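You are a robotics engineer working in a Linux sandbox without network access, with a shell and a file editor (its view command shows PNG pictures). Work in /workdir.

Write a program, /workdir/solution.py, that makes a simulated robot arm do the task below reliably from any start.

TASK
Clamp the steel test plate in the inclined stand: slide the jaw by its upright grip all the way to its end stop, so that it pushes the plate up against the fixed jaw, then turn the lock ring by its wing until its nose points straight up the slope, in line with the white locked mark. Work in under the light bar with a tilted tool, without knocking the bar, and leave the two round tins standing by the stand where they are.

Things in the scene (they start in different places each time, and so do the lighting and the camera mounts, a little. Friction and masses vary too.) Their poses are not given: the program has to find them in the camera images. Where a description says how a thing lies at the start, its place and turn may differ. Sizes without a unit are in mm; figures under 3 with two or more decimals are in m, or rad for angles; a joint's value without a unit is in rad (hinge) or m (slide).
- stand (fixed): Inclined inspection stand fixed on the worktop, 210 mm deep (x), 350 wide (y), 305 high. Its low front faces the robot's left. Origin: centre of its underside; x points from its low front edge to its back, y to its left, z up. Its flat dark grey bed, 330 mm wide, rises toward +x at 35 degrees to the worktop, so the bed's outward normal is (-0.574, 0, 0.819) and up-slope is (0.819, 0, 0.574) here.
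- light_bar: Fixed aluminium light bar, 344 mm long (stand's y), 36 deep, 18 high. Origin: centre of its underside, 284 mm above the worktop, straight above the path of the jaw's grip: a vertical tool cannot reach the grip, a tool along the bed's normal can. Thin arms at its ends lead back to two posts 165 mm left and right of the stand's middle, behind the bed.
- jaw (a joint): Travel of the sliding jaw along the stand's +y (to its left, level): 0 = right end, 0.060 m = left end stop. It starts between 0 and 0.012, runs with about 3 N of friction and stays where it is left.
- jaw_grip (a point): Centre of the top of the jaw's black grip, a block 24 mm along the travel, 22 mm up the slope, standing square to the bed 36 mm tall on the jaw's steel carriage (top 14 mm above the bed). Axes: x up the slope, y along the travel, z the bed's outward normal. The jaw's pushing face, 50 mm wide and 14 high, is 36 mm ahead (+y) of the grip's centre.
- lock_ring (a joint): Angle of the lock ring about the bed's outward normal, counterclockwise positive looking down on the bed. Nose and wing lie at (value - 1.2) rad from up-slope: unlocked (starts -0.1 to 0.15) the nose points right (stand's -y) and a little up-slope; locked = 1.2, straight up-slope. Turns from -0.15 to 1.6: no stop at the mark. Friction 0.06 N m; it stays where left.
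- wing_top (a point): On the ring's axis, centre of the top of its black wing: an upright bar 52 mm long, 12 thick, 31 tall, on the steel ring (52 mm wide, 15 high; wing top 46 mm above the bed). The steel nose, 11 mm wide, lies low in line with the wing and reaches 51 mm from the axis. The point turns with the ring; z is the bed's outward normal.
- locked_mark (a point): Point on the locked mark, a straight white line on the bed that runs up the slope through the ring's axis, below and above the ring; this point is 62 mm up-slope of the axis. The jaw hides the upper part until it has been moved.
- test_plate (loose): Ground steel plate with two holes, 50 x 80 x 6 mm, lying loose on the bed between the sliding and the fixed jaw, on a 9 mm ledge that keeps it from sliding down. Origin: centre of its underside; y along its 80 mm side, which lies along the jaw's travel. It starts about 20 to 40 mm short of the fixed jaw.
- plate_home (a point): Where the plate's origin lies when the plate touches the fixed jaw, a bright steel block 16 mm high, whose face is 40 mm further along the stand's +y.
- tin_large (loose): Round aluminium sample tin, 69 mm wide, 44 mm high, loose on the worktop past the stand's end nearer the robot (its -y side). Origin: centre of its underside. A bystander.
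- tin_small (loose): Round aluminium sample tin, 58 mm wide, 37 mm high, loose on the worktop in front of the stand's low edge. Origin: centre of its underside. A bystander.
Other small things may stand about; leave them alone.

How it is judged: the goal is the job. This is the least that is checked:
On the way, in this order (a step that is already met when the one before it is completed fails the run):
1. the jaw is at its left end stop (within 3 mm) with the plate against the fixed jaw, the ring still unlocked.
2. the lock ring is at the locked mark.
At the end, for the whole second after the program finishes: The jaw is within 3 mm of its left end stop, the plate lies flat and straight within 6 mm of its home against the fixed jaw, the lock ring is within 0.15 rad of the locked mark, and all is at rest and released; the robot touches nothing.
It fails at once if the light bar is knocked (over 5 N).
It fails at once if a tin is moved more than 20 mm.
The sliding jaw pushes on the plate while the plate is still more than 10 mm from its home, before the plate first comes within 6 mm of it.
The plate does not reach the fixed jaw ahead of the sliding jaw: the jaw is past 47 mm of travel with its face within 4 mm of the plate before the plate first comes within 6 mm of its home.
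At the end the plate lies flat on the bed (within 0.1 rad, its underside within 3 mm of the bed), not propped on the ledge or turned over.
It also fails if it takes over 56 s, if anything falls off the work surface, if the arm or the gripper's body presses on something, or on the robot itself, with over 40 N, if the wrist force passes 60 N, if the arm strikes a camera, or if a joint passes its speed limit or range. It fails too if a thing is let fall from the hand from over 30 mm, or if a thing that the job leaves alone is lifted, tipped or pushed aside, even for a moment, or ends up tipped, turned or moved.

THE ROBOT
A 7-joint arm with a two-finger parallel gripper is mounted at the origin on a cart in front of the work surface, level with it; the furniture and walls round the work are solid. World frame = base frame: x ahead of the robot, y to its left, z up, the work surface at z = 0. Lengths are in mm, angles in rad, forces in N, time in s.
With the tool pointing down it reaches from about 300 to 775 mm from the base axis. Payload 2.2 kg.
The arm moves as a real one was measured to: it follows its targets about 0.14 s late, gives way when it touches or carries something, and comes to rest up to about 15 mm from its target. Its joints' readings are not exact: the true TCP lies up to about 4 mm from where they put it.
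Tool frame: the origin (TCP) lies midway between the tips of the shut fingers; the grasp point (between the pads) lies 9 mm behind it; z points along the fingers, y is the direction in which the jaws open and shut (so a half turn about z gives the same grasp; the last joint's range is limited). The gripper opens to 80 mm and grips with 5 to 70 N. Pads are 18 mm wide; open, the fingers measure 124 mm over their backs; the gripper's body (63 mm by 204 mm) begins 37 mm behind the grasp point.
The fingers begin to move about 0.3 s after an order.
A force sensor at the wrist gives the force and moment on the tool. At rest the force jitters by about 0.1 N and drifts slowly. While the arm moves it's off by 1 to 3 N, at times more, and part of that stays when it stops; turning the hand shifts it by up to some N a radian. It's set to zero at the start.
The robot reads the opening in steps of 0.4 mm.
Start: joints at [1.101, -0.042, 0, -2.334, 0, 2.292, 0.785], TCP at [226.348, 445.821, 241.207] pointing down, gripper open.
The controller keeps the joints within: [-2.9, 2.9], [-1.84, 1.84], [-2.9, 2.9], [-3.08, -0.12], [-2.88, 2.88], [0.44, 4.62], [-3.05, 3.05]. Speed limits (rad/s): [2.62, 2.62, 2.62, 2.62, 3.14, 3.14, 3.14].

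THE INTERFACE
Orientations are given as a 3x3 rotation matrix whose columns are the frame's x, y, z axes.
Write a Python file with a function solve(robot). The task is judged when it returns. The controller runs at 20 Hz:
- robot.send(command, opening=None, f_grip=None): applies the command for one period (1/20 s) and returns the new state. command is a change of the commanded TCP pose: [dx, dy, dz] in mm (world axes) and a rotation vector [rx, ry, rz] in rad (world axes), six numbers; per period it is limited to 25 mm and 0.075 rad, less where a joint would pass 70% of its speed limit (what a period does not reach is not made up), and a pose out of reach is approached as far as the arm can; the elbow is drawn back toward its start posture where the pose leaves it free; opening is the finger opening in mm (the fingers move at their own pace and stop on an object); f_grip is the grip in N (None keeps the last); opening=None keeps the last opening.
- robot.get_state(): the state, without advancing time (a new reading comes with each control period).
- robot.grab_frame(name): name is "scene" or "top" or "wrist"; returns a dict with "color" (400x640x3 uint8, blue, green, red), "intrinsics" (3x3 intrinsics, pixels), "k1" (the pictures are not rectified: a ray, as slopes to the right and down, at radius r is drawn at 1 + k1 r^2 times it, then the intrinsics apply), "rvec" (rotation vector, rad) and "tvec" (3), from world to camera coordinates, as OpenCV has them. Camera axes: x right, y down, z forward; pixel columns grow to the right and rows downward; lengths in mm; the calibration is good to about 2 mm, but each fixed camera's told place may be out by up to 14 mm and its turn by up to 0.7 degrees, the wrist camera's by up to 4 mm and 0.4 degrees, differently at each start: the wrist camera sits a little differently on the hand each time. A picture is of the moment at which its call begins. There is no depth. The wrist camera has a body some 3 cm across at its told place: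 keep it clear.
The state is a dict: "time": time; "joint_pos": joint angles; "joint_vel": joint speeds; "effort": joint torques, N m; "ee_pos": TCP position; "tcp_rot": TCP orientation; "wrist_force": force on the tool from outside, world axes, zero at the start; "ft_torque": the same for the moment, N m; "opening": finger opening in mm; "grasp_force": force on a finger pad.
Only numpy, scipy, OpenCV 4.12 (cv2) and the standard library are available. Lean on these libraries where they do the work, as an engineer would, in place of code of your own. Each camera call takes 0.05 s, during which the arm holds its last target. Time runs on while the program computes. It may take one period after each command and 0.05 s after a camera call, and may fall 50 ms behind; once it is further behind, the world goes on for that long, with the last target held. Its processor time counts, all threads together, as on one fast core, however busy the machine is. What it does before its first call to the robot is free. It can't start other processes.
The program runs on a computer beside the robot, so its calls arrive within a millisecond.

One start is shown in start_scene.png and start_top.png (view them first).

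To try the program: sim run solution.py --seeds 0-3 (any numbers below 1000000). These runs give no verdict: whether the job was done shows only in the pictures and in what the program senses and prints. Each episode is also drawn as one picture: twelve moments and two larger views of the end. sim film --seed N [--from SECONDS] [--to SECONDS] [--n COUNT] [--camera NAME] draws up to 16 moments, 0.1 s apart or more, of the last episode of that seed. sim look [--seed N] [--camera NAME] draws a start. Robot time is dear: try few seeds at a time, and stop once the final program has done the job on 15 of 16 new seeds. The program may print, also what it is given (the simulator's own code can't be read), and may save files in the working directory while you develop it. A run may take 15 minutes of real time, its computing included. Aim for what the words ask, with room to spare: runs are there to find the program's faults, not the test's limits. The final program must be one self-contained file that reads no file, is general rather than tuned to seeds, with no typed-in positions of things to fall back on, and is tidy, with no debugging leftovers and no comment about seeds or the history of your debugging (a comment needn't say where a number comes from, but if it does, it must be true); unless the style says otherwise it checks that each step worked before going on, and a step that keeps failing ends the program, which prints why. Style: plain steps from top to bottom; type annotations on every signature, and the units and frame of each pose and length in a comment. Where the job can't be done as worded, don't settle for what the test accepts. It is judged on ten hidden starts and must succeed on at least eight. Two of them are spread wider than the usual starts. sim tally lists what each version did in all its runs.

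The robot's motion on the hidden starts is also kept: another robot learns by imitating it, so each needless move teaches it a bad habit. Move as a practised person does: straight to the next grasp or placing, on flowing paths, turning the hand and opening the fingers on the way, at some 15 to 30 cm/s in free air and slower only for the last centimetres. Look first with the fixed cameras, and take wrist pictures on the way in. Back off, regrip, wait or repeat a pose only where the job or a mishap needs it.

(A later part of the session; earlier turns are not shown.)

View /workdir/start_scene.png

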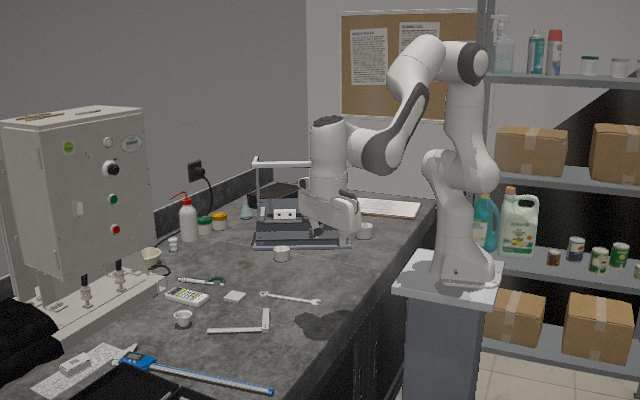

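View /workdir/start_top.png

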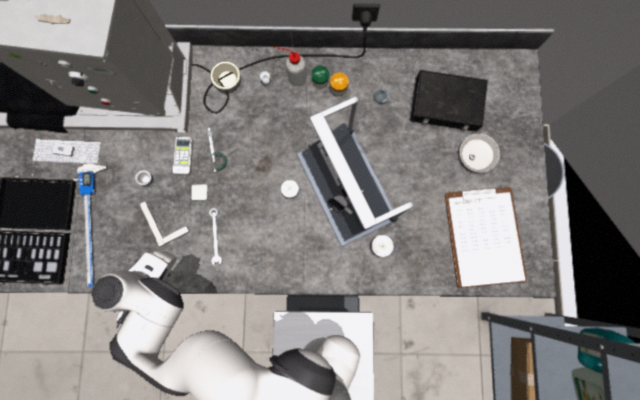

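```bash
cd /workdir; python3 - <<'E'
s=open('solution.py').read()
s=s.replace("from scipy.interpolate","from scipy import fft\nfrom scipy.interpolate")
s=s.replace("RING_AXIS = np.array([-55.0,","RING_AXIS = np.array([-55.5,")
a=s.index("def disc(");b=s.index("PARTS = (")
s=s[:a]+'''def cylinder(y: float, radius: float, zs: Sequence[float]) -> Array:
    """Points (mm) round an upright cylinder centred at (0, y); a single z gives a flat disc."""
    turns = np.linspace(0.0, 2 * np.pi, 16, endpoint=False)
    return np.array([(radius * np.cos(a), y + radius * np.sin(a), z) for a in turns for z in zs])


'''+s[b:]
s=s.replace("    Part(disc(25.5, 14), 1, NOSE),                                          # ring","    Part(cylinder(0, 25.8, (5, 13)), 1, NOSE),                              # ring")
s=s.replace("# plate\n","""# plate
    Part(cylinder(-20, 5.8, (6,)), -1, PLATE),                              # its holes
    Part(cylinder(20, 5.8, (6,)), -1, PLATE),
""")
s=s.replace("(14, 49.5)), -1, TRAVEL)","(15, 49.5)), -1, TRAVEL)")
a=s.index("def bar_templates");b=s.index("FINGER_ROW =")
s=s[:a]+'''PLAN_CELL = 4.0  # mm
PLAN_X, PLAN_Y = np.meshgrid(np.arange(100, 1000, PLAN_CELL), np.arange(-450, 450, PLAN_CELL))  # world
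HEADINGS = np.radians(np.arange(-130.0, -4.0, 2.0))


def bar_filter(yaw: float) -> Array:
    """Spectrum of a plan-view filter that answers to the light bar and its arms at this heading."""
    offsets = fft.fftfreq(len(PLAN_X)) * len(PLAN_X) * PLAN_CELL
    world_x, world_y = np.meshgrid(offsets, offsets)
    x = world_x * np.cos(yaw) + world_y * np.sin(yaw)  # stand axes, from the bar's centre
    y = np.abs(world_y * np.cos(yaw) - world_x * np.sin(yaw))
    from_bar = np.maximum(np.abs(x) - 18, y - 172)
    from_arms = np.maximum(np.abs(x - 55) - 55, np.abs(y - 165) - 7)
    distance = np.minimum(from_bar, from_arms)
    inside, outside = (distance < 0) & (distance > -10), (distance > 0) & (distance < 10)
    return fft.rfft2((inside / inside.sum() - outside / outside.sum()).astype(np.float32)).conj()


BAR_FILTERS = np.array([bar_filter(yaw) for yaw in HEADINGS])


def find_stand(frame: Frame) -> Array:
    """A rough layout, from the light bar in the top camera's picture."""
    pixels = project(frame, np.dstack([PLAN_X, PLAN_Y, np.full_like(PLAN_X, BAR_TOP)]))
    plan = cv2.remap(frame["color"], pixels.astype(np.float32), None, cv2.INTER_LINEAR).min(axis=2)
    contrast = fft.irfft2(fft.rfft2(plan.astype(np.float32)) * BAR_FILTERS, plan.shape)
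    heading, row, column = np.unravel_index(np.argmax(contrast), contrast.shape)
    if contrast[heading, row, column] < 35:
        raise StepFailed("the top camera does not show the light bar")
    yaw, under_bar = HEADINGS[heading], np.array([PLAN_X[row, column], PLAN_Y[row, column], 0.0])
    origin = under_bar + Rotation.from_euler("z", yaw).apply(BED_FROM_BAR)
    return np.r_[origin, yaw, 0.0, 0.0, 6.0, NOSE_UNLOCKED, PLATE_HOME - 30.0]


'''+s[b:]
s=s.replace("[29.0, 0.0, 95.0]","[29.0, 0.0, 96.0]")
# cheaper placing
a=s.index("def bed_axes");b=s.index("PLAN_CELL = ")
s=s[:a]+'''def rotation(x: float, y: float, z: float) -> Array:
    """The matrix of a rotation vector (rad)."""
    return cv2.Rodrigues(np.array([x, y, z], float))[0]


def bed_axes(layout: Array) -> Array:
    """The bed frame's axes in the world, as columns."""
    return rotation(0, 0, layout[YAW]) @ rotation(0, layout[PITCH] - SLOPE, 0) @ rotation(layout[ROLL], 0, 0)


def place(layout: Array, points: Array, moves_with: Array | int) -> Array:
    """World positions (mm) of points (n, 3) on the parts, for this layout."""
    on_ring = np.reshape(moves_with == NOSE, (-1, 1))
    on_bed = np.where(on_ring, RING_AXIS + points @ rotation(0, 0, layout[NOSE]).T, points)
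    on_bed[:, 1] += (moves_with == TRAVEL) * layout[TRAVEL] + (moves_with == PLATE) * layout[PLATE]
    return layout[:3] + on_bed @ bed_axes(layout).T


'''+s[b:]
s=s.replace('Rotation.from_euler("z", yaw).apply(BED_FROM_BAR)','rotation(0, 0, yaw) @ BED_FROM_BAR')
s=s.replace('''    turn = cv2.Rodrigues(np.asarray(frame["rvec"], float))[0]
    seen = points @ turn.T''','''    seen = points @ rotation(*np.ravel(frame["rvec"])).T''')
s+='''

SEARCH_RANGES = {  # all that each moving part can do (mm, rad, mm)
    TRAVEL: np.arange(-2.0, 64.0, 2.0),
    NOSE: np.arange(-1.4, 0.45, 0.05),
    PLATE: np.arange(35.0, 99.0, 2.0),
}


def locate_bed(frame: Frame, rough: Array) -> Array:
    """The layout from a wrist picture, given one that may be some centimetres out."""
    layout, shares = fit_outline(frame, edge_map(frame, 1.0), search_position(frame, rough), (8, 5))
    if shares[-1] < 0.35:
        raise StepFailed("the wrist camera does not find the stand where the top camera put it")
    return layout


def measure(frame: Frame, layout: Array, *entries: int) -> Array:
    """Refine the layout from a wrist picture, finding the given moving parts afresh."""
    edges = edge_map(frame, 1.0)
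    outline = visible_outline(frame, layout, 3.0)
    layout = layout.copy()
    for entry in entries:
        layout[entry] = search_entry(frame, edges, outline, layout, entry)
    layout, shares = fit_outline(frame, edges, layout, (6, 4, 3))
    if min(shares[entry] for entry in (-1, *entries)) < 0.35:
        raise StepFailed("the wrist picture does not show the stand's parts clearly")
    return layout


# ---------------------------------------------------------------------------------------------
# Moving
# ---------------------------------------------------------------------------------------------

PERIOD = 0.05           # s
LAG_PERIODS = 3         # the arm follows this many periods late
ACCELERATION = 500.0    # mm/s^2
LANDING_SPEED = 18.0    # mm/s
BUMP_FORCE = 25.0       # N; no step needs this much


class Pose(NamedTuple):
    """A TCP pose in the world frame."""
    position: Array     # mm
    turn: Rotation


def offset(start: Pose, end: Pose) -> Array:
    """The shift (mm) and rotation vector (rad) from one pose to another, world axes."""
    return np.r_[end.position - start.position, (end.turn * start.turn.inv()).as_rotvec()]


def moved(pose: Pose, change: Array) -> Pose:
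    """The pose after a shift (mm) and a rotation vector (rad), world axes."""
    return Pose(pose.position + change[:3], Rotation.from_rotvec(change[3:]) * pose.turn)


def ease(fraction: float) -> float:
    """A smooth step from 0 to 1."""
    fraction = min(max(fraction, 0.0), 1.0)
    return fraction * fraction * (3 - 2 * fraction)


class Path:
    """A Bezier curve of the TCP, whose goal can be corrected while it is being followed."""

    def __init__(self, start: Pose, handles: Sequence[Array], goal: Pose, top_speed: float,
                 turning: tuple[float, float] = (0.0, 1.0)) -> None:
        """`handles` are world points (mm), `top_speed` is in mm/s, and the hand turns between
        the two shares of the way given in `turning`."""
        controls = np.array([start.position, *handles, goal.position])
        self.points = BPoly(controls[:, None], [0, 1])(np.linspace(0, 1, 200))
        self.distances = np.r_[0, np.cumsum(np.linalg.norm(np.diff(self.points, axis=0), axis=1))]
        self.start, self.first_goal, self.goal = start, goal, goal
        self.top_speed, self.turning = top_speed, turning
        self.left = self.distances[-1]  # mm still to go
        self.speed = 0.0
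        self.correction = np.zeros(6)

    def advance(self, seconds: float) -> Pose:
        """The pose this much later; the speed falls off toward the goal."""
        braking = min(np.sqrt(ACCELERATION * self.left + LANDING_SPEED ** 2), LANDING_SPEED + 3.5 * self.left)
        self.speed = min(self.speed + ACCELERATION * seconds, self.top_speed, braking)
        step = min(self.speed * seconds, self.left)
        blend = max(3.0 * seconds, step / self.left)
        self.correction += blend * (offset(self.first_goal, self.goal) - self.correction)
        self.left -= step
        done, (first, last) = self.distances[-1] - self.left, self.turning
        position = np.array([np.interp(done, self.distances, axis) for axis in self.points.T])
        turn = offset(self.start, self.first_goal)[3:] * ease((done / self.distances[-1] - first) / (last - first))
        return moved(Pose(position, Rotation.from_rotvec(turn) * self.start.turn), self.correction)


class Arm:
    """Keeps the TCP on its targets in spite of joint friction, and yields to what it holds."""

    def __init__(self, robot: Any) -> None:
        self.robot = robot
        self.state = robot.get_state()
        self.target = self.commanded = self.pose
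        self.past_targets = deque([self.target] * LAG_PERIODS, maxlen=LAG_PERIODS)
        self.trim = np.zeros(6)             # added to the target: mm and rad, world axes
        self.guided = np.zeros((3, 3))      # projects onto the directions that a held part blocks
        self.force_zero = np.zeros(3)
        self.opening, self.grip_force = None, None

    @property
    def pose(self) -> Pose:
        """The measured TCP pose."""
        return Pose(np.array(self.state["ee_pos"]), Rotation.from_matrix(self.state["tcp_rot"]))

    @property
    def force(self) -> Array:
        """The outside force on the tool (N, world axes)."""
        return self.state["wrist_force"] - self.force_zero

    def step(self, target: Pose) -> None:
        """Go toward the target for one period."""
        error = offset(self.pose, self.past_targets[0])
        error[:3] -= self.guided @ error[:3]
        load = self.guided @ self.force
        excess = load * max(0.0, 1 - 2.0 / max(np.linalg.norm(load), 1e-6))
        self.trim += 0.15 * error + np.r_[0.05 * excess, 0, 0, 0]
        self.trim = np.clip(self.trim, -TRIM_LIMIT, TRIM_LIMIT)
        command = offset(self.commanded, moved(target, self.trim))
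        command /= max(1.0, np.linalg.norm(command[:3]) / 25.0, np.linalg.norm(command[3:]) / 0.075)
        self.state = self.robot.send(command, self.opening, self.grip_force)
        self.commanded, self.target = moved(self.commanded, command), target
        self.past_targets.append(target)

    def follow(self, path: Path, until: float = 0.0) -> None:
        """Follow the path until `until` mm of it are left, without slowing down for that."""
        while path.left > until:
            held = self.robot.get_state()["time"] - self.state["time"] > PERIOD / 2
            if held and path.speed > 0:  # make up the period that a picture took
                self.past_targets.append(path.advance(PERIOD))
            self.step(path.advance(PERIOD) if path.left > 0 else path.goal)
            if np.linalg.norm(self.force) > BUMP_FORCE:
                raise StepFailed(f"the hand met {np.linalg.norm(self.force):.0f} N")

    def hold_until(self, done: Callable[[], bool], seconds: float) -> bool:
        """Stay on the present target until `done`, for at most this long."""
        for _ in range(round(seconds / PERIOD)):
            if done():
                return True
            self.step(self.target)
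        return done()

    def look(self) -> Frame:
        """A wrist picture."""
        return self.robot.grab_frame("wrist")


TRIM_LIMIT = np.array([20.0, 20.0, 20.0, 0.08, 0.08, 0.08])


# ---------------------------------------------------------------------------------------------
# The job
# ---------------------------------------------------------------------------------------------

OPEN = 48.0             # mm between the fingers on the way to and from a grasp
GRIP_WIDTH = 24.0       # mm
WING_WIDTH = 12.0       # mm
GRASP_HEIGHT = 30.0     # bed z of the TCP on the grip and on the wing, mm
STOP_FORCE = 10.0       # N along the travel that shows the end stop
ATTEMPTS = 3


def tool_pose(layout: Array, x: float, y: float, z: float, angle: float) -> Pose:
    """The tool square to the bed at this bed point (mm), turned by `angle` about its normal.

    At angle 0 the fingers open along the travel and the camera is down-slope, away from the bar.
    """
    axes = bed_axes(layout)
    turn = axes @ rotation(0, 0, angle) @ np.diag([-1.0, 1.0, -1.0])
    return Pose(layout[:3] + axes @ (x, y, z), Rotation.from_matrix(turn))


def on_grip(layout: Array) -> Pose:
    """The grasp of the jaw's grip."""
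    return tool_pose(layout, 0.0, GRIP_Y + layout[TRAVEL], GRASP_HEIGHT, 0.0)


def on_wing(layout: Array, angle: float) -> Pose:
    """The grasp of the wing when the nose is at this angle from up-slope."""
    return tool_pose(layout, RING_AXIS[0], RING_AXIS[1], GRASP_HEIGHT, angle)


def beside(pose: Pose, layout: Array, x: float, y: float, z: float) -> Array:
    """The world point (mm) this far from the pose along the bed's axes."""
    return pose.position + bed_axes(layout) @ (x, y, z)


def grasp(arm: Arm, path: Path, width: float, guided: Array) -> None:
    """Finish the path and close on a part of this width (mm), which blocks the `guided` directions."""
    arm.follow(path, until=3.0)
    arm.force_zero = np.array(arm.state["wrist_force"])
    arm.opening, arm.grip_force = 0.0, 25.0  # the fingers start late, once the hand is there
    arm.follow(path)
    arm.hold_until(lambda: arm.state["opening"] < width + 10, 1.5)
    arm.guided = guided
    gripping = arm.hold_until(lambda: arm.state["grasp_force"] > 12, 1.0)
    if not gripping or abs(arm.state["opening"] - width) > 3:
        raise StepFailed(f"the fingers closed to {arm.state['opening']:.0f} mm, not {width:.0f} mm")


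def release(arm: Arm) -> None:
    """Ease off the load and open the fingers until they are clear of the part."""
    clear = min(arm.state["opening"] + 10, OPEN - 2)
    arm.guided, arm.opening = np.eye(3), OPEN
    opened = arm.hold_until(lambda: arm.state["opening"] > clear, 2.0)
    arm.guided = np.zeros((3, 3))
    arm.trim += np.r_[arm.target.position - arm.pose.position, 0, 0, 0]
    arm.target = Pose(arm.pose.position, arm.target.turn)
    arm.past_targets.extend([arm.target] * LAG_PERIODS)
    if not opened:
        raise StepFailed("the fingers did not open")


def slide_jaw(arm: Arm, layout: Array) -> None:
    """Push the held jaw along until it meets its end stop."""
    along, start = bed_axes(layout)[:, 1], arm.target
    distance = FULL_TRAVEL - layout[TRAVEL]
    arm.follow(Path(start, [], Pose(start.position + max(distance - 1.0, 1.0) * along, start.turn), 100.0))
    while -arm.force @ along < STOP_FORCE:
        if (arm.target.position - start.position) @ along > distance + 20:
            raise StepFailed("the jaw's end stop was not felt")
        arm.step(Pose(arm.target.position + LANDING_SPEED * PERIOD * along, start.turn))


def turn_ring(arm: Arm, layout: Array) -> None:
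    """Turn the held wing about its axis until the nose points up the slope."""
    start, locked = arm.target, on_wing(layout, 0.0).turn
    turn = (locked * start.turn.inv()).as_rotvec()
    periods = round((0.4 + np.linalg.norm(turn)) / PERIOD)
    for period in range(1, periods + 1):
        arm.step(Pose(start.position, Rotation.from_rotvec(turn * ease(period / periods)) * start.turn))
        if np.linalg.norm(arm.force) > BUMP_FORCE:
            raise StepFailed("the lock ring is blocked")
    if not arm.hold_until(lambda: abs(offset(arm.pose, arm.target)[3:] @ bed_axes(layout)[:, 2]) < 0.03, 1.0):
        raise StepFailed("the lock ring stopped short of the mark")


def solve(robot: Any) -> None:
    layout = find_stand(robot.grab_frame("top"))
    arm = Arm(robot)
    arm.opening = OPEN
    goal = on_grip(layout)
    path = Path(arm.target, [beside(goal, layout, -60, 0, 250), beside(goal, layout, 0, 0, 170)], goal, 250.0, (0.0, 0.65))
    arm.follow(path, until=230.0)
    layout = locate_bed(arm.look(), layout)
    path.goal = on_grip(layout)
    arm.follow(path, until=150.0)
    layout = measure(arm.look(), layout, TRAVEL, NOSE, PLATE)
    path.goal = on_grip(layout)
    arm.follow(path, until=65.0)
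    layout = measure(arm.look(), layout, TRAVEL)
    path.goal = on_grip(layout)
    along = bed_axes(layout)[:, 1]
    grasp(arm, path, GRIP_WIDTH, np.eye(3) - np.outer(along, along))
    slide_jaw(arm, layout)
    release(arm)
    layout[TRAVEL], layout[PLATE] = FULL_TRAVEL, PLATE_HOME
    goal = on_wing(layout, layout[NOSE])
    path = Path(arm.target, [beside(arm.target, layout, -20, 0, 65), beside(goal, layout, 0, 0, 85)], goal, 130.0, (0.15, 0.85))
    arm.follow(path, until=path.left - 50.0)
    layout = measure(arm.look(), layout, TRAVEL, PLATE)
    arm.follow(path, until=35.0)
    layout = measure(arm.look(), layout, NOSE)
    path.goal = on_wing(layout, layout[NOSE])
    grasp(arm, path, WING_WIDTH, np.eye(3))
    turn_ring(arm, layout)
    release(arm)
    layout[NOSE] = 0.0
    path = Path(arm.target, [beside(arm.target, layout, 0, 0, 50)], Pose(beside(arm.target, layout, -20, 0, 100), arm.target.turn), 200.0)
    arm.follow(path, until=10.0)
    layout = measure(arm.look(), layout, TRAVEL, NOSE, PLATE)
    arm.follow(path)
'''
a=s.index("def search_entry");b=s.index("    own = outline")
s=s[:a]+'''def search_entry(frame: Frame, edges: Array, outline: Outline, layout: Array, entry: int) -> float:
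    """The value of one moving part's entry at which its outline best meets the picture's edges."""
    values = layout[entry] + SEARCH_STEPS[entry]
'''+s[b:]
a=s.index("SEARCH_RANGES =");b=s.index("def locate_bed")
s=s[:a]+s[b:]
s=s.replace("def search_entry",'''SEARCH_STEPS = {  # how far from its expected value each moving part is sought (mm, rad, mm)
    TRAVEL: np.linspace(-18.0, 18.0, 19),
    NOSE: np.linspace(-0.36, 0.36, 19),
    PLATE: np.linspace(-26.0, 26.0, 27),
}


def search_entry''')
open('solution.py','w').write(s)
E
cat > harness.txt <<'E'


import pickle as _pk, os as _os, time as _tm, traceback as _tb
_solve=solve; _fit=fit_outline; _LOG={'steps':[],'fits':[],'frames':[]}
def fit_outline(frame,edges,layout,reaches):
    r=_fit(frame,edges,layout,reaches); _LOG['fits'].append((frame,r[0].copy(),r[1])); return r
_step=Arm.step
def _s(self,t):
    _step(self,t); _LOG['steps'].append((self.state,t.position,t.turn.as_matrix(),self.trim.copy(),self.force_zero))
Arm.step=_s
class _P:
    def __init__(s,r): s.r=r; s.send=r.send; s.get_state=r.get_state
    def grab_frame(s,n):
        t=s.r.get_state()['time']; f=s.r.grab_frame(n); f['t']=t; _LOG['frames'].append(f); return f
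def solve(robot):
    np.set_printoptions(precision=3,suppress=True,linewidth=170)
    try: _solve(_P(robot))
    except Exception: print(_tb.format_exc())
    print('rough',find_stand(_LOG['frames'][0])[:4])
    for f,L,sh in _LOG['fits']: print(round(f['t'],2),L,np.array(list(sh.values())).round(2))
    k=len([f for f in _os.listdir('d') if f.startswith('r')]); print('log',k)
    _pk.dump(_LOG,open(f'd/r{k}.pkl','wb'))
E
cat > show.py <<'E'
import sys,pickle
from t5 import *
np.set_printoptions(precision=1,suppress=True,linewidth=200,floatmode='fixed',sign=' ')
G=pickle.load(open(f'd/r{sys.argv[1]}.pkl','rb'))
ims=[draw(f,L,2) for f,L,_ in G['fits']]
while len(ims)%2: ims.append(ims[0]*0)
cv2.imwrite('d/a.png',cv2.resize(np.vstack([np.hstack(ims[i:i+2]) for i in range(0,len(ims),2)]),None,fx=.75,fy=.75,interpolation=cv2.INTER_AREA))
L=G['fits'][min(2,len(G['fits'])-1)][1];A=bed_axes(L);pp=None
n=int(sys.argv[2]) if len(sys.argv)>2 else 2
for i,(st,p,R,tr,fz) in enumerate(G['steps']):
    if pp is not None and n and i%n==0:
        print(f"{st['time']:5.2f} v{np.linalg.norm(st['ee_pos']-pp['ee_pos'])/(st['time']-pp['time']):4.0f}",A.T@(st['ee_pos']-L[:3]),'tgt',A.T@(p-L[:3]),'rot',100*Rotation.from_matrix(A.T@st['tcp_rot']@np.diag([-1,1,-1.])).as_rotvec(),'trim',A.T@tr[:3],'F',A.T@(st['wrist_force']-fz),f"Mz{(A.T@st['ft_torque'])[2]:.2f} o{st['opening']:.1f} g{st['grasp_force']:.0f}")
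    pp=st
E
cat solution.py harness.txt > dev.py; sim run dev.py --seeds 0; python3 show.py 0
```

View /workdir/d/a.png

```text
seed 0: ran (11.99 s, 0.09 s of it while the program computed)
  peaks (forces smoothed over 0.04 s; joint_speed as a share of its limit): {'wrist_N': 14.5, 'joint_speed': 0.54}
  printed:
    rough [631.993   6.123  96.     -1.292]
    1.9 [624.912   5.393  97.331  -1.281  -0.001  -0.001   5.042  -1.19   72.041] [0.79 0.94 1.   0.87]
    2.29 [623.913   6.563  97.204  -1.282  -0.     -0.001   5.601  -1.192  72.534] [0.83 0.99 0.99 0.88]
    2.69 [623.438   8.668  97.165  -1.281  -0.     -0.002   6.282  -1.203  72.764] [0.78 0.79 0.91 0.71]
    5.74 [623.446   8.563  98.369  -1.278  -0.     -0.002  58.503  -1.193  95.612] [0.76 0.8  0.76 0.6 ]
    6.34 [621.618   7.656  97.451  -1.278   0.001  -0.002  59.251  -1.196  95.078] [0.73 0.8  0.85 0.74]
    10.44 [624.73    6.959  97.788  -1.277  -0.     -0.002  58.016  -0.023  95.186] [0.82 0.7  0.79 0.44]
    log 0
seed 0 drawn, picture: /workdir/pics/film_5_0.png
1 run
 0.20 v   4 [-353.3 -256.7  422.3] tgt [-347.9 -252.6  419.7] rot [-23.0  58.1 -73.5] trim [ 0.0  0.0  0.0] F [-0.5 -0.5  0.4] Mz0.03 o80.7 g0
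 0.30 v  37 [-351.8 -254.8  421.3] tgt [-339.6 -246.2  415.6] rot [-23.1  58.1 -73.8] trim [ 0.4  0.3 -0.2] F [-0.6 -0.9  0.8] Mz0.03 o80.7 g0
 0.40 v  97 [-347.1 -249.2  417.9] tgt [-327.7 -237.0  409.6] rot [-23.2  58.0 -73.7] trim [ 1.9  1.0 -0.7] F [-0.6 -1.7  1.5] Mz0.02 o78.5 g0
 0.50 v 168 [-337.8 -240.0  410.6] tgt [-312.0 -225.0  401.7] rot [-23.3  57.4 -72.7] trim [ 4.3  1.9 -1.4] F [-0.6 -0.7  1.4] Mz0.02 o69.7 g0
 0.60 v 245 [-322.6 -227.8  399.0] tgt [-293.6 -211.0  392.2] rot [-22.9  55.7 -70.6] trim [ 7.5  2.8 -1.4] F [-1.1 -1.9  0.2] Mz0.01 o59.9 g0
 0.70 v 289 [-302.0 -213.4  386.7] tgt [-275.2 -197.2  382.5] rot [-21.8  52.9 -67.3] trim [10.6  3.7 -0.4] F [-0.5 -1.7  0.0] Mz-0.01 o50.7 g0
 0.80 v 294 [-278.7 -198.5  376.5] tgt [-256.7 -183.5  372.5] rot [-20.2  49.4 -62.9] trim [ 12.8   4.3   1.3] F [-1.4 -0.8 -1.0] Mz-0.04 o48.2 g0
 0.90 v 281 [-254.9 -184.9  368.7] tgt [-238.3 -170.0  362.3] rot [-18.2  45.4 -57.6] trim [ 13.4   4.7   3.0] F [ 0.4 -1.3 -1.2] Mz-0.04 o48.2 g0
 1.00 v 260 [-231.8 -173.4  362.6] tgt [-219.9 -156.7  351.8] rot [-15.8  41.1 -51.5] trim [ 12.5   5.2   3.9] F [-0.7  0.5 -0.9] Mz-0.05 o48.2 g0
 1.10 v 240 [-210.8 -162.4  356.3] tgt [-201.6 -143.7  340.9] rot [-13.1  36.2 -44.9] trim [ 10.3   6.4   3.5] F [ 0.2 -0.3 -0.2] Mz-0.03 o48.2 g0
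 1.20 v 230 [-192.8 -150.6  347.8] tgt [-183.3 -130.9  329.7] rot [-10.6  30.9 -38.1] trim [ 7.5  8.3  1.9] F [-1.0  1.2  0.6] Mz-0.04 o48.2 g0
 1.30 v 236 [-177.3 -137.3  336.5] tgt [-165.1 -118.4  317.9] rot [ -8.3  25.1 -31.1] trim [ 5.0 10.3 -0.2] F [-0.5 -2.6  0.1] Mz-0.03 o48.2 g0
 1.40 v 250 [-163.1 -122.7  322.7] tgt [-147.0 -106.3  305.6] rot [ -6.4  19.3 -24.2] trim [ 3.5 12.1 -2.2] F [-2.5  0.1  0.7] Mz-0.05 o48.2 g0
 1.50 v 260 [-148.8 -107.6  307.3] tgt [-129.2  -94.6  292.6] rot [ -4.9  13.8 -17.7] trim [ 3.2 13.2 -3.4] F [-1.5  0.7  0.6] Mz-0.04 o48.2 g0
 1.60 v 262 [-133.6  -93.1  291.6] tgt [-111.6  -83.4  278.8] rot [ -3.6   8.8 -11.9] trim [ 3.9 13.3 -3.7] F [-1.3  0.2  1.2] Mz-0.03 o48.2 g0
 1.70 v 261 [-116.3  -80.9  276.3] tgt [-94.4 -72.9 264.0] rot [-3.0  4.3 -7.0] trim [ 5.3 12.8 -3.2] F [-1.0 -0.1 -0.4] Mz-0.02 o48.2 g0
 1.80 v 254 [-97.7 -70.5 262.1] tgt [-77.7 -63.1 248.2] rot [-2.6  0.8 -3.2] trim [ 6.6 12.0 -2.5] F [-1.9 -1.3  0.0] Mz-0.02 o48.2 g0
 1.90 v 248 [-79.5 -60.8 248.1] tgt [-61.9 -54.2 231.0] rot [-1.9 -1.1 -0.7] trim [ 7.5 11.3 -2.1] F [ 0.0  0.2 -0.4] Mz-0.01 o48.2 g0
 2.14 v 114 [-50.3 -47.4 222.6] tgt [-40.4 -46.2 203.1] rot [-1.3 -1.7  0.9] trim [ 7.8 11.0 -2.6] F [-1.7 -1.7  1.5] Mz-0.03 o48.2 g0
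 2.24 v 186 [-39.9 -41.0 211.1] tgt [-28.1 -41.8 182.4] rot [-0.3 -1.6  1.0] trim [ 7.0  9.7 -3.4] F [ 0.3 -0.4  0.6] Mz0.00 o48.2 g0
 2.39 v 247 [-21.2 -34.0 181.5] tgt [-13.9 -37.3 148.8] rot [ 0.1 -1.2  0.5] trim [ 7.7  8.3 -7.6] F [ 0.3 -1.4 -1.1] Mz0.00 o48.2 g0
 2.49 v 277 [-10.4 -31.3 157.5] tgt [ -7.5 -35.8 126.0] rot [ 0.4 -0.9  0.3] trim [  7.2   6.5 -10.6] F [-0.9 -1.8  0.3] Mz-0.01 o48.2 g0
 2.59 v 298 [ -1.5 -30.7 129.2] tgt [ -3.3 -35.1 105.0] rot [ 0.3 -0.6 -0.0] trim [  5.9   4.8 -12.9] F [ 0.7 -1.8 -0.2] Mz-0.02 o48.2 g0
 2.69 v 270 [  3.6 -31.9 101.8] tgt [ -0.8 -34.9  86.3] rot [-0.0 -0.3 -0.1] trim [  4.0   3.4 -13.3] F [-0.0 -1.1 -1.1] Mz-0.02 o48.2 g0
 2.84 v 173 [  4.3 -33.9  71.0] tgt [  0.3 -34.7  63.3] rot [-0.5 -0.1  0.6] trim [  2.4   2.7 -13.3] F [ 0.3 -0.8 -0.5] Mz-0.00 o48.2 g0
 2.94 v 146 [  2.6 -34.3  55.8] tgt [  0.4 -34.7  51.3] rot [-0.5  0.1  1.4] trim [  1.2   2.5 -11.2] F [-0.7  0.6 -0.8] Mz0.01 o48.2 g0
 3.04 v 113 [  0.7 -35.0  43.7] tgt [  0.3 -34.7  42.9] rot [-0.5  0.2  2.0] trim [ 0.6  2.4 -8.9] F [ 0.4 -0.9 -0.2] Mz-0.01 o48.2 g0
 3.14 v  73 [ -0.9 -35.7  35.6] tgt [  0.2 -34.7  37.2] rot [-0.5  0.2  2.0] trim [ 0.7  2.6 -6.7] F [-0.2 -0.6 -0.7] Mz-0.00 o48.2 g0
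 3.24 v  36 [ -1.8 -35.9  31.3] tgt [  0.1 -34.7  33.3] rot [-0.4  0.2  1.6] trim [ 1.1  2.9 -4.6] F [ 0.1 -0.5 -0.7] Mz-0.01 o48.2 g0
 3.34 v  12 [ -2.0 -35.8  29.6] tgt [  0.0 -34.7  30.6] rot [-0.3  0.1  1.1] trim [ 1.8  3.3 -2.9] F [ 0.2 -0.1 -0.1] Mz0.00 o48.2 g0
 3.44 v   5 [ -1.6 -35.6  29.4] tgt [  0.0 -34.7  30.0] rot [-0.1  0.1  0.7] trim [ 2.3  3.6 -2.0] F [ 0.2 -0.0  0.5] Mz-0.00 o48.2 g0
 3.54 v   3 [ -1.2 -35.4  29.3] tgt [  0.0 -34.7  30.0] rot [-0.0  0.1  0.4] trim [ 2.8  3.8 -1.7] F [ 0.0  0.0  0.2] Mz0.00 o48.2 g0
 3.64 v   1 [ -1.1 -35.4  29.2] tgt [  0.0 -34.7  30.0] rot [-0.0  0.1  0.2] trim [ 3.1  4.1 -1.5] F [-0.0 -0.2  0.1] Mz-0.01 o46.0 g0
 3.74 v   1 [ -1.0 -35.5  29.1] tgt [  0.0 -34.7  30.0] rot [-0.0  0.1  0.1] trim [ 3.5  4.3 -1.3] F [ 0.1 -0.2  0.3] Mz-0.00 o37.2 g0
 3.84 v   1 [ -0.9 -35.5  29.1] tgt [  0.0 -34.7  30.0] rot [-0.0  0.1 -0.0] trim [ 3.6  4.5 -1.1] F [ 0.1 -0.1  0.3] Mz0.01 o27.4 g0
 3.94 v   0 [ -0.7 -35.4  29.1] tgt [  0.0 -33.5  30.0] rot [ 0.0  0.1 -0.1] trim [ 3.6  4.7 -1.1] F [-1.7 -0.3 -0.5] Mz-0.02 o23.7 g25
 4.04 v   1 [ -0.7 -35.3  29.1] tgt [  0.0 -27.2  30.0] rot [ 0.0  0.1 -0.1] trim [ 3.6  4.9 -1.1] F [-1.7 -2.3  0.8] Mz-0.01 o23.7 g25
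 4.14 v  18 [ -0.8 -34.3  29.1] tgt [  0.0 -17.2  30.0] rot [ 0.1 -0.0 -0.1] trim [ 3.6  5.8 -1.1] F [-1.6 -3.7 -1.3] Mz0.01 o23.7 g25
 4.24 v  63 [ -0.7 -29.1  29.1] tgt [ 0.0 -7.2 30.0] rot [ 0.6 -0.3 -0.1] trim [ 3.6  8.4 -1.1] F [-1.6 -3.5  0.2] Mz0.04 o23.7 g25
 4.34 v  96 [ -0.5 -20.3  29.2] tgt [  0.0   2.2  30.0] rot [ 0.9 -0.7 -0.5] trim [ 3.6 12.1 -1.1] F [-2.3 -4.1 -1.7] Mz0.17 o23.7 g25
 4.44 v 120 [-0.4 -8.8 29.2] tgt [  0.0   8.9  30.0] rot [ 0.8 -0.8 -0.6] trim [ 3.5 15.9 -1.2] F [-1.6 -3.5 -0.2] Mz0.16 o23.7 g25
 4.54 v 112 [-0.2  2.9 29.3] tgt [  0.0  13.5  30.0] rot [ 0.6 -0.9 -0.7] trim [ 3.5 18.9 -1.1] F [-2.3 -3.5  0.6] Mz0.10 o23.7 g25
 4.64 v  93 [-0.1 12.7 29.3] tgt [  0.0  16.5  30.0] rot [ 0.5 -0.9 -0.6] trim [ 3.4 19.9 -1.0] F [-1.0 -3.6  1.6] Mz0.06 o23.7 g25
 4.74 v  23 [-0.1 17.8 29.4] tgt [  0.0  18.0  30.0] rot [-0.2 -0.9 -0.6] trim [ 3.4 19.6 -1.0] F [-0.9 -6.7 -6.4] Mz0.05 o23.7 g25
 4.84 v   1 [-0.1 17.8 29.3] tgt [  0.0  18.9  30.0] rot [-1.0 -1.0 -0.4] trim [ 3.3 19.0 -1.1] F [ -0.6 -11.7   3.8] Mz-0.02 o23.7 g25
 4.94 v   0 [-0.1 17.7 29.3] tgt [  0.0  18.9  30.0] rot [-1.0 -0.9 -0.4] trim [ 3.3 18.0 -0.8] F [ -0.4 -11.2   4.5] Mz-0.07 o23.7 g25
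 5.04 v   0 [-0.1 17.7 29.3] tgt [  0.0  18.9  30.0] rot [-1.0 -0.8 -0.4] trim [ 3.2 17.1 -0.4] F [ -0.3 -11.4   4.3] Mz-0.10 o23.7 g25
 5.14 v  17 [  0.0  18.6  29.3] tgt [  0.0  18.9  30.0] rot [-0.7 -0.7 -0.3] trim [ 3.2 16.1 -0.0] F [-2.0 -4.2 -2.4] Mz-0.04 o25.9 g1
 5.24 v  48 [  1.0  22.9  30.0] tgt [  0.0  18.9  30.0] rot [ 0.4 -0.5 -0.2] trim [ 3.1 16.0 -0.1] F [ 1.0 -0.0  0.0] Mz0.02 o34.7 g0
 5.34 v  38 [  2.9  26.5  31.0] tgt [-0.1 22.8 33.6] rot [ 1.2 -0.4 -0.2] trim [ 2.0 11.7 -0.2] F [ 0.4  0.2  0.3] Mz0.00 o44.5 g0
 5.44 v  25 [  3.5  28.5  32.5] tgt [-3.0 22.0 41.8] rot [ 1.6 -0.4 -0.2] trim [ 1.3 10.5 -0.4] F [ 0.6 -0.4  0.6] Mz0.01 o47.4 g0
 5.54 v  32 [  1.4  29.6  34.3] tgt [-7.7 19.2 53.3] rot [ 1.7 -0.1 -0.1] trim [ 0.1  8.6  0.3] F [ 1.4 -0.8 -0.1] Mz0.02 o47.8 g0
 5.64 v  72 [-3.2 29.7 38.2] tgt [-13.1  14.5  64.1] rot [ 1.6  0.1  0.2] trim [-1.2  6.1  3.2] F [ 0.6 -1.5 -1.0] Mz0.04 o48.2 g0
 5.74 v 134 [-9.7 29.5 48.0] tgt [-19.1   7.8  73.5] rot [ 1.3  0.2 -3.0] trim [-2.5  2.7  7.9] F [ 2.5  0.8 -0.1] Mz0.05 o48.2 g0
 5.89 v 167 [-22.4  25.1  69.5] tgt [-28.8  -5.6  83.5] rot [  1.4   0.1 -13.8] trim [-3.6 -3.0 12.7] F [ 2.2  0.0  1.0] Mz0.05 o48.2 g0
 5.99 v 138 [-29.0  18.4  80.4] tgt [-35.6 -16.3  86.4] rot [  1.4   0.0 -25.3] trim [-3.5 -9.6 14.7] F [ 0.0  2.6  1.8] Mz0.04 o48.2 g0
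 6.09 v 125 [-34.0   8.9  87.1] tgt [-42.1 -27.3  85.0] rot [  1.2   0.0 -39.0] trim [ -3.6 -16.9  15.4] F [-0.5  1.6  1.5] Mz0.02 o48.2 g0
 6.19 v 131 [-37.9  -3.0  90.2] tgt [-47.6 -37.3  78.8] rot [  0.5  -0.1 -53.6] trim [ -2.7 -17.9  13.7] F [ 1.1 -0.2  0.7] Mz0.02 o48.2 g0
 6.29 v 126 [-41.8 -15.3  90.6] tgt [-51.5 -44.6  68.9] rot [ -0.2  -0.1 -68.7] trim [ -2.5 -18.5  10.6] F [ 1.9 -1.8  0.9] Mz-0.00 o48.2 g0
 6.44 v 123 [-48.3 -31.8  85.6] tgt [-54.3 -51.4  51.5] rot [ -0.8   1.3 -89.2] trim [ -3.0 -19.3   4.7] F [-0.7 -0.4  0.1] Mz0.01 o48.2 g0
 6.54 v 125 [-51.4 -40.5  78.2] tgt [-54.8 -53.2  43.0] rot [  -0.9    2.5 -101.1] trim [ -3.5 -20.5  -3.0] F [ 1.3 -0.8  1.1] Mz0.00 o48.2 g0
 6.64 v 211 [-53.8 -51.3  63.2] tgt [-54.9 -54.0  37.2] rot [  -0.3    4.3 -114.7] trim [ -3.9 -21.8 -11.0] F [ 1.3  2.1  1.6] Mz-0.03 o48.2 g0
 6.74 v 278 [-55.5 -66.3  40.9] tgt [-54.9 -54.5  33.2] rot [  -0.4    5.7 -124.4] trim [ -4.0 -21.3 -15.9] F [ 1.5 -0.0 -0.1] Mz-0.01 o48.2 g0
 6.84 v 187 [-56.9 -77.7  22.5] tgt [-54.8 -54.7  30.5] rot [  -1.4    5.1 -127.9] trim [ -3.7 -16.7 -15.8] F [ 1.0  0.8  1.1] Mz-0.02 o48.2 g0
 6.94 v  61 [-58.4 -80.1  14.1] tgt [-54.8 -54.7  29.9] rot [  -1.9    4.0 -128.0] trim [ -3.0  -9.4 -12.0] F [ 1.2 -0.9  3.6] Mz-0.05 o48.2 g1
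 7.04 v  33 [-57.3 -77.8  13.7] tgt [-54.8 -54.7  29.9] rot [  -1.6    2.9 -127.9] trim [-2.0 -1.9 -7.0] F [ 1.4 -2.5  0.8] Mz-0.09 o48.2 g2
 7.14 v 105 [-56.5 -71.4  17.7] tgt [-54.8 -54.7  29.9] rot [  -0.7    2.5 -126.4] trim [-1.4  4.7 -2.4] F [-0.0  1.2  3.6] Mz-0.00 o46.0 g0
 7.24 v 125 [-56.8 -61.4  25.3] tgt [-54.8 -54.7  29.9] rot [   0.7    2.4 -124.2] trim [-0.8  8.9  0.7] F [-1.7  2.4  2.0] Mz0.02 o37.2 g0
 7.34 v  87 [-56.8 -53.8  31.5] tgt [-54.8 -54.7  29.9] rot [   1.7    1.8 -122.2] trim [-0.3 10.3  1.6] F [ 0.1  3.4  2.4] Mz0.01 o27.4 g0
 7.44 v  33 [-56.7 -50.2  34.5] tgt [-54.8 -54.7  29.9] rot [   2.1    1.1 -120.5] trim [ 0.3  9.7  0.8] F [-8.3 -1.7 -1.0] Mz0.08 o17.5 g5
 7.54 v   2 [-59.0 -50.8  34.2] tgt [-54.8 -54.7  29.9] rot [   1.8    0.4 -119.2] trim [-0.0  9.6  0.9] F [-3.0  1.5  2.7] Mz0.00 o11.7 g25
 7.64 v   1 [-59.0 -50.8  34.2] tgt [-54.8 -54.7  29.9] rot [   1.6    0.2 -118.7] trim [-0.2  9.7  1.1] F [-1.8 -0.8  5.8] Mz-0.08 o11.7 g25
 7.74 v   0 [-59.0 -50.8  34.2] tgt [-54.8 -54.7  29.9] rot [   1.4   -0.1 -117.4] trim [-0.3  9.6  1.5] F [-1.3 -1.3  6.4] Mz-0.08 o11.7 g25
 7.84 v   1 [-59.1 -50.7  34.2] tgt [-54.8 -54.7  29.9] rot [   1.1   -0.3 -114.4] trim [-0.4  9.5  1.9] F [-0.2 -2.3  7.9] Mz-0.09 o11.7 g25
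 7.94 v   1 [-59.2 -50.7  34.2] tgt [-54.8 -54.7  29.9] rot [   0.6   -0.7 -109.4] trim [-0.4  9.3  2.6] F [ 0.5 -4.0 10.1] Mz-0.10 o11.7 g25
 8.04 v   2 [-59.3 -50.8  34.2] tgt [-54.8 -54.7  29.9] rot [   0.2   -0.9 -102.6] trim [-0.3  8.9  3.4] F [ 0.3 -4.0  8.9] Mz-0.09 o11.7 g25
 8.14 v   2 [-59.4 -50.9  34.2] tgt [-54.8 -54.7  29.9] rot [ -0.4  -0.7 -94.1] trim [-0.3  8.6  4.1] F [ 0.9 -4.4  8.1] Mz-0.10 o11.7 g25
 8.24 v   2 [-59.5 -50.9  34.2] tgt [-54.8 -54.7  29.9] rot [ -0.8  -0.1 -84.4] trim [-0.3  8.3  4.8] F [ 0.8 -2.8  8.3] Mz-0.09 o11.7 g25
 8.34 v   2 [-59.7 -51.0  34.2] tgt [-54.8 -54.7  29.9] rot [ -1.2   0.4 -73.6] trim [-0.2  8.2  5.4] F [ 1.5 -3.7  8.1] Mz-0.10 o11.7 g25
 8.44 v   1 [-59.8 -51.2  34.2] tgt [-54.8 -54.7  29.9] rot [ -1.1   0.6 -62.1] trim [-0.1  7.9  6.0] F [ 0.5 -4.4  7.0] Mz-0.08 o11.7 g25
 8.54 v   2 [-59.9 -51.3  34.2] tgt [-54.8 -54.7  29.9] rot [ -0.9   0.6 -50.4] trim [-0.1  7.6  6.6] F [-0.1 -3.5  6.6] Mz-0.08 o11.7 g25
 8.64 v   1 [-59.9 -51.4  34.3] tgt [-54.8 -54.7  29.9] rot [ -0.7   0.4 -38.9] trim [-0.1  7.3  7.0] F [ 1.3 -4.5  5.4] Mz-0.07 o11.7 g25
 8.74 v   1 [-60.0 -51.5  34.3] tgt [-54.8 -54.7  29.9] rot [ -0.5   0.3 -28.2] trim [-0.1  7.0  7.5] F [ 0.6 -3.2  6.8] Mz-0.07 o11.7 g25
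 8.84 v   1 [-60.0 -51.7  34.3] tgt [-54.8 -54.7  29.9] rot [ -0.4   0.2 -18.5] trim [-0.0  6.7  7.9] F [-0.6 -5.0  6.1] Mz-0.07 o11.7 g25
 8.94 v   1 [-60.0 -51.8  34.3] tgt [-54.8 -54.7  29.9] rot [ -0.3   0.1 -10.3] trim [-0.0  6.4  8.4] F [ 0.1 -5.8  5.9] Mz-0.06 o11.7 g25
 9.04 v   1 [-60.0 -51.8  34.3] tgt [-54.8 -54.7  29.9] rot [-0.3  0.0 -3.8] trim [ 0.0  5.9  8.9] F [ 0.6 -5.6  6.6] Mz-0.07 o11.7 g25
 9.14 v   1 [-60.0 -51.9  34.3] tgt [-54.8 -54.7  29.9] rot [-0.2 -0.0  0.5] trim [ 0.1  5.5  9.4] F [ 0.2 -4.5  6.2] Mz-0.06 o11.7 g25
 9.24 v   1 [-60.0 -52.0  34.3] tgt [-54.8 -54.7  29.9] rot [-0.2 -0.1  2.5] trim [ 0.1  5.2  9.8] F [-0.4 -4.5  5.5] Mz-0.06 o11.7 g25
 9.34 v   0 [-59.9 -52.0  34.3] tgt [-54.8 -54.7  29.9] rot [-0.1 -0.2  3.0] trim [  0.0   4.9  10.1] F [-0.5 -3.8  5.3] Mz-0.06 o11.7 g25
 9.44 v   0 [-59.9 -52.0  34.3] tgt [-54.8 -54.7  29.9] rot [-0.1 -0.2  3.0] trim [  0.0   4.6  10.5] F [-0.6 -3.7  5.0] Mz-0.06 o11.7 g25
 9.54 v   3 [-59.8 -51.8  34.4] tgt [-54.8 -54.7  29.9] rot [-0.0 -0.2  3.1] trim [-0.0  4.5 10.7] F [-1.0  1.1  2.0] Mz0.00 o17.9 g0
 9.64 v   2 [-59.8 -51.7  34.5] tgt [-59.8 -51.8  35.7] rot [ 0.0 -0.2  3.1] trim [ 4.9  1.5  6.1] F [-0.6  1.2  2.0] Mz-0.01 o27.4 g0
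 9.74 v   9 [-59.6 -51.4  35.0] tgt [-59.9 -51.8  42.0] rot [ 0.1 -0.2  3.1] trim [ 4.9  1.5  6.1] F [-1.0  0.7  1.9] Mz0.01 o37.6 g0
 9.84 v  37 [-58.6 -50.2  37.4] tgt [-60.5 -51.8  53.2] rot [ 0.6 -0.0  2.8] trim [ 4.8  1.3  6.6] F [-0.8  0.8  2.0] Mz-0.01 o46.0 g0
 9.94 v  86 [-58.0 -47.6  44.2] tgt [-62.2 -51.8  69.4] rot [ 1.5  0.2  2.4] trim [ 4.3  0.7  8.3] F [-2.0  0.8  1.1] Mz0.01 o47.8 g0
10.04 v 149 [-58.2 -45.7  57.2] tgt [-65.2 -51.9  86.9] rot [ 2.1 -0.3  1.9] trim [ 3.4 -0.8 11.3] F [-1.8  1.5  1.2] Mz0.01 o47.8 g0
10.14 v 210 [-61.1 -45.3  76.6] tgt [-68.8 -51.9 101.7] rot [ 2.1 -0.6  1.4] trim [ 2.2 -2.7 14.9] F [-2.5  2.0  0.9] Mz0.02 o47.8 g0
10.24 v 229 [-66.2 -46.4  98.8] tgt [-72.2 -51.9 113.7] rot [ 2.0 -0.6  0.9] trim [ 1.1 -4.6 17.5] F [-2.4 -0.7  4.4] Mz0.01 o48.2 g0
10.34 v 196 [-71.4 -48.4 118.7] tgt [-75.0 -52.0 121.9] rot [ 1.8 -0.6  0.7] trim [ 0.4 -6.1 17.8] F [-1.2  0.6  1.9] Mz0.03 o48.2 g0
10.44 v 126 [-75.2 -50.6 132.5] tgt [-77.0 -52.0 127.5] rot [ 1.6 -0.4  0.5] trim [ 0.3 -7.0 15.8] F [-2.3  0.8  4.3] Mz0.00 o48.2 g0
10.59 v  24 [-77.6 -52.5 140.0] tgt [-79.0 -52.0 132.7] rot [ 1.2 -0.2  0.3] trim [ 0.1 -7.2 12.9] F [-0.8  1.1  3.0] Mz0.03 o48.2 g0
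10.69 v   8 [-78.0 -53.4 140.0] tgt [-79.7 -52.0 134.5] rot [ 0.7 -0.1  0.0] trim [ 0.0 -7.0 10.0] F [-0.3  1.4  2.6] Mz-0.01 o48.2 g0
```

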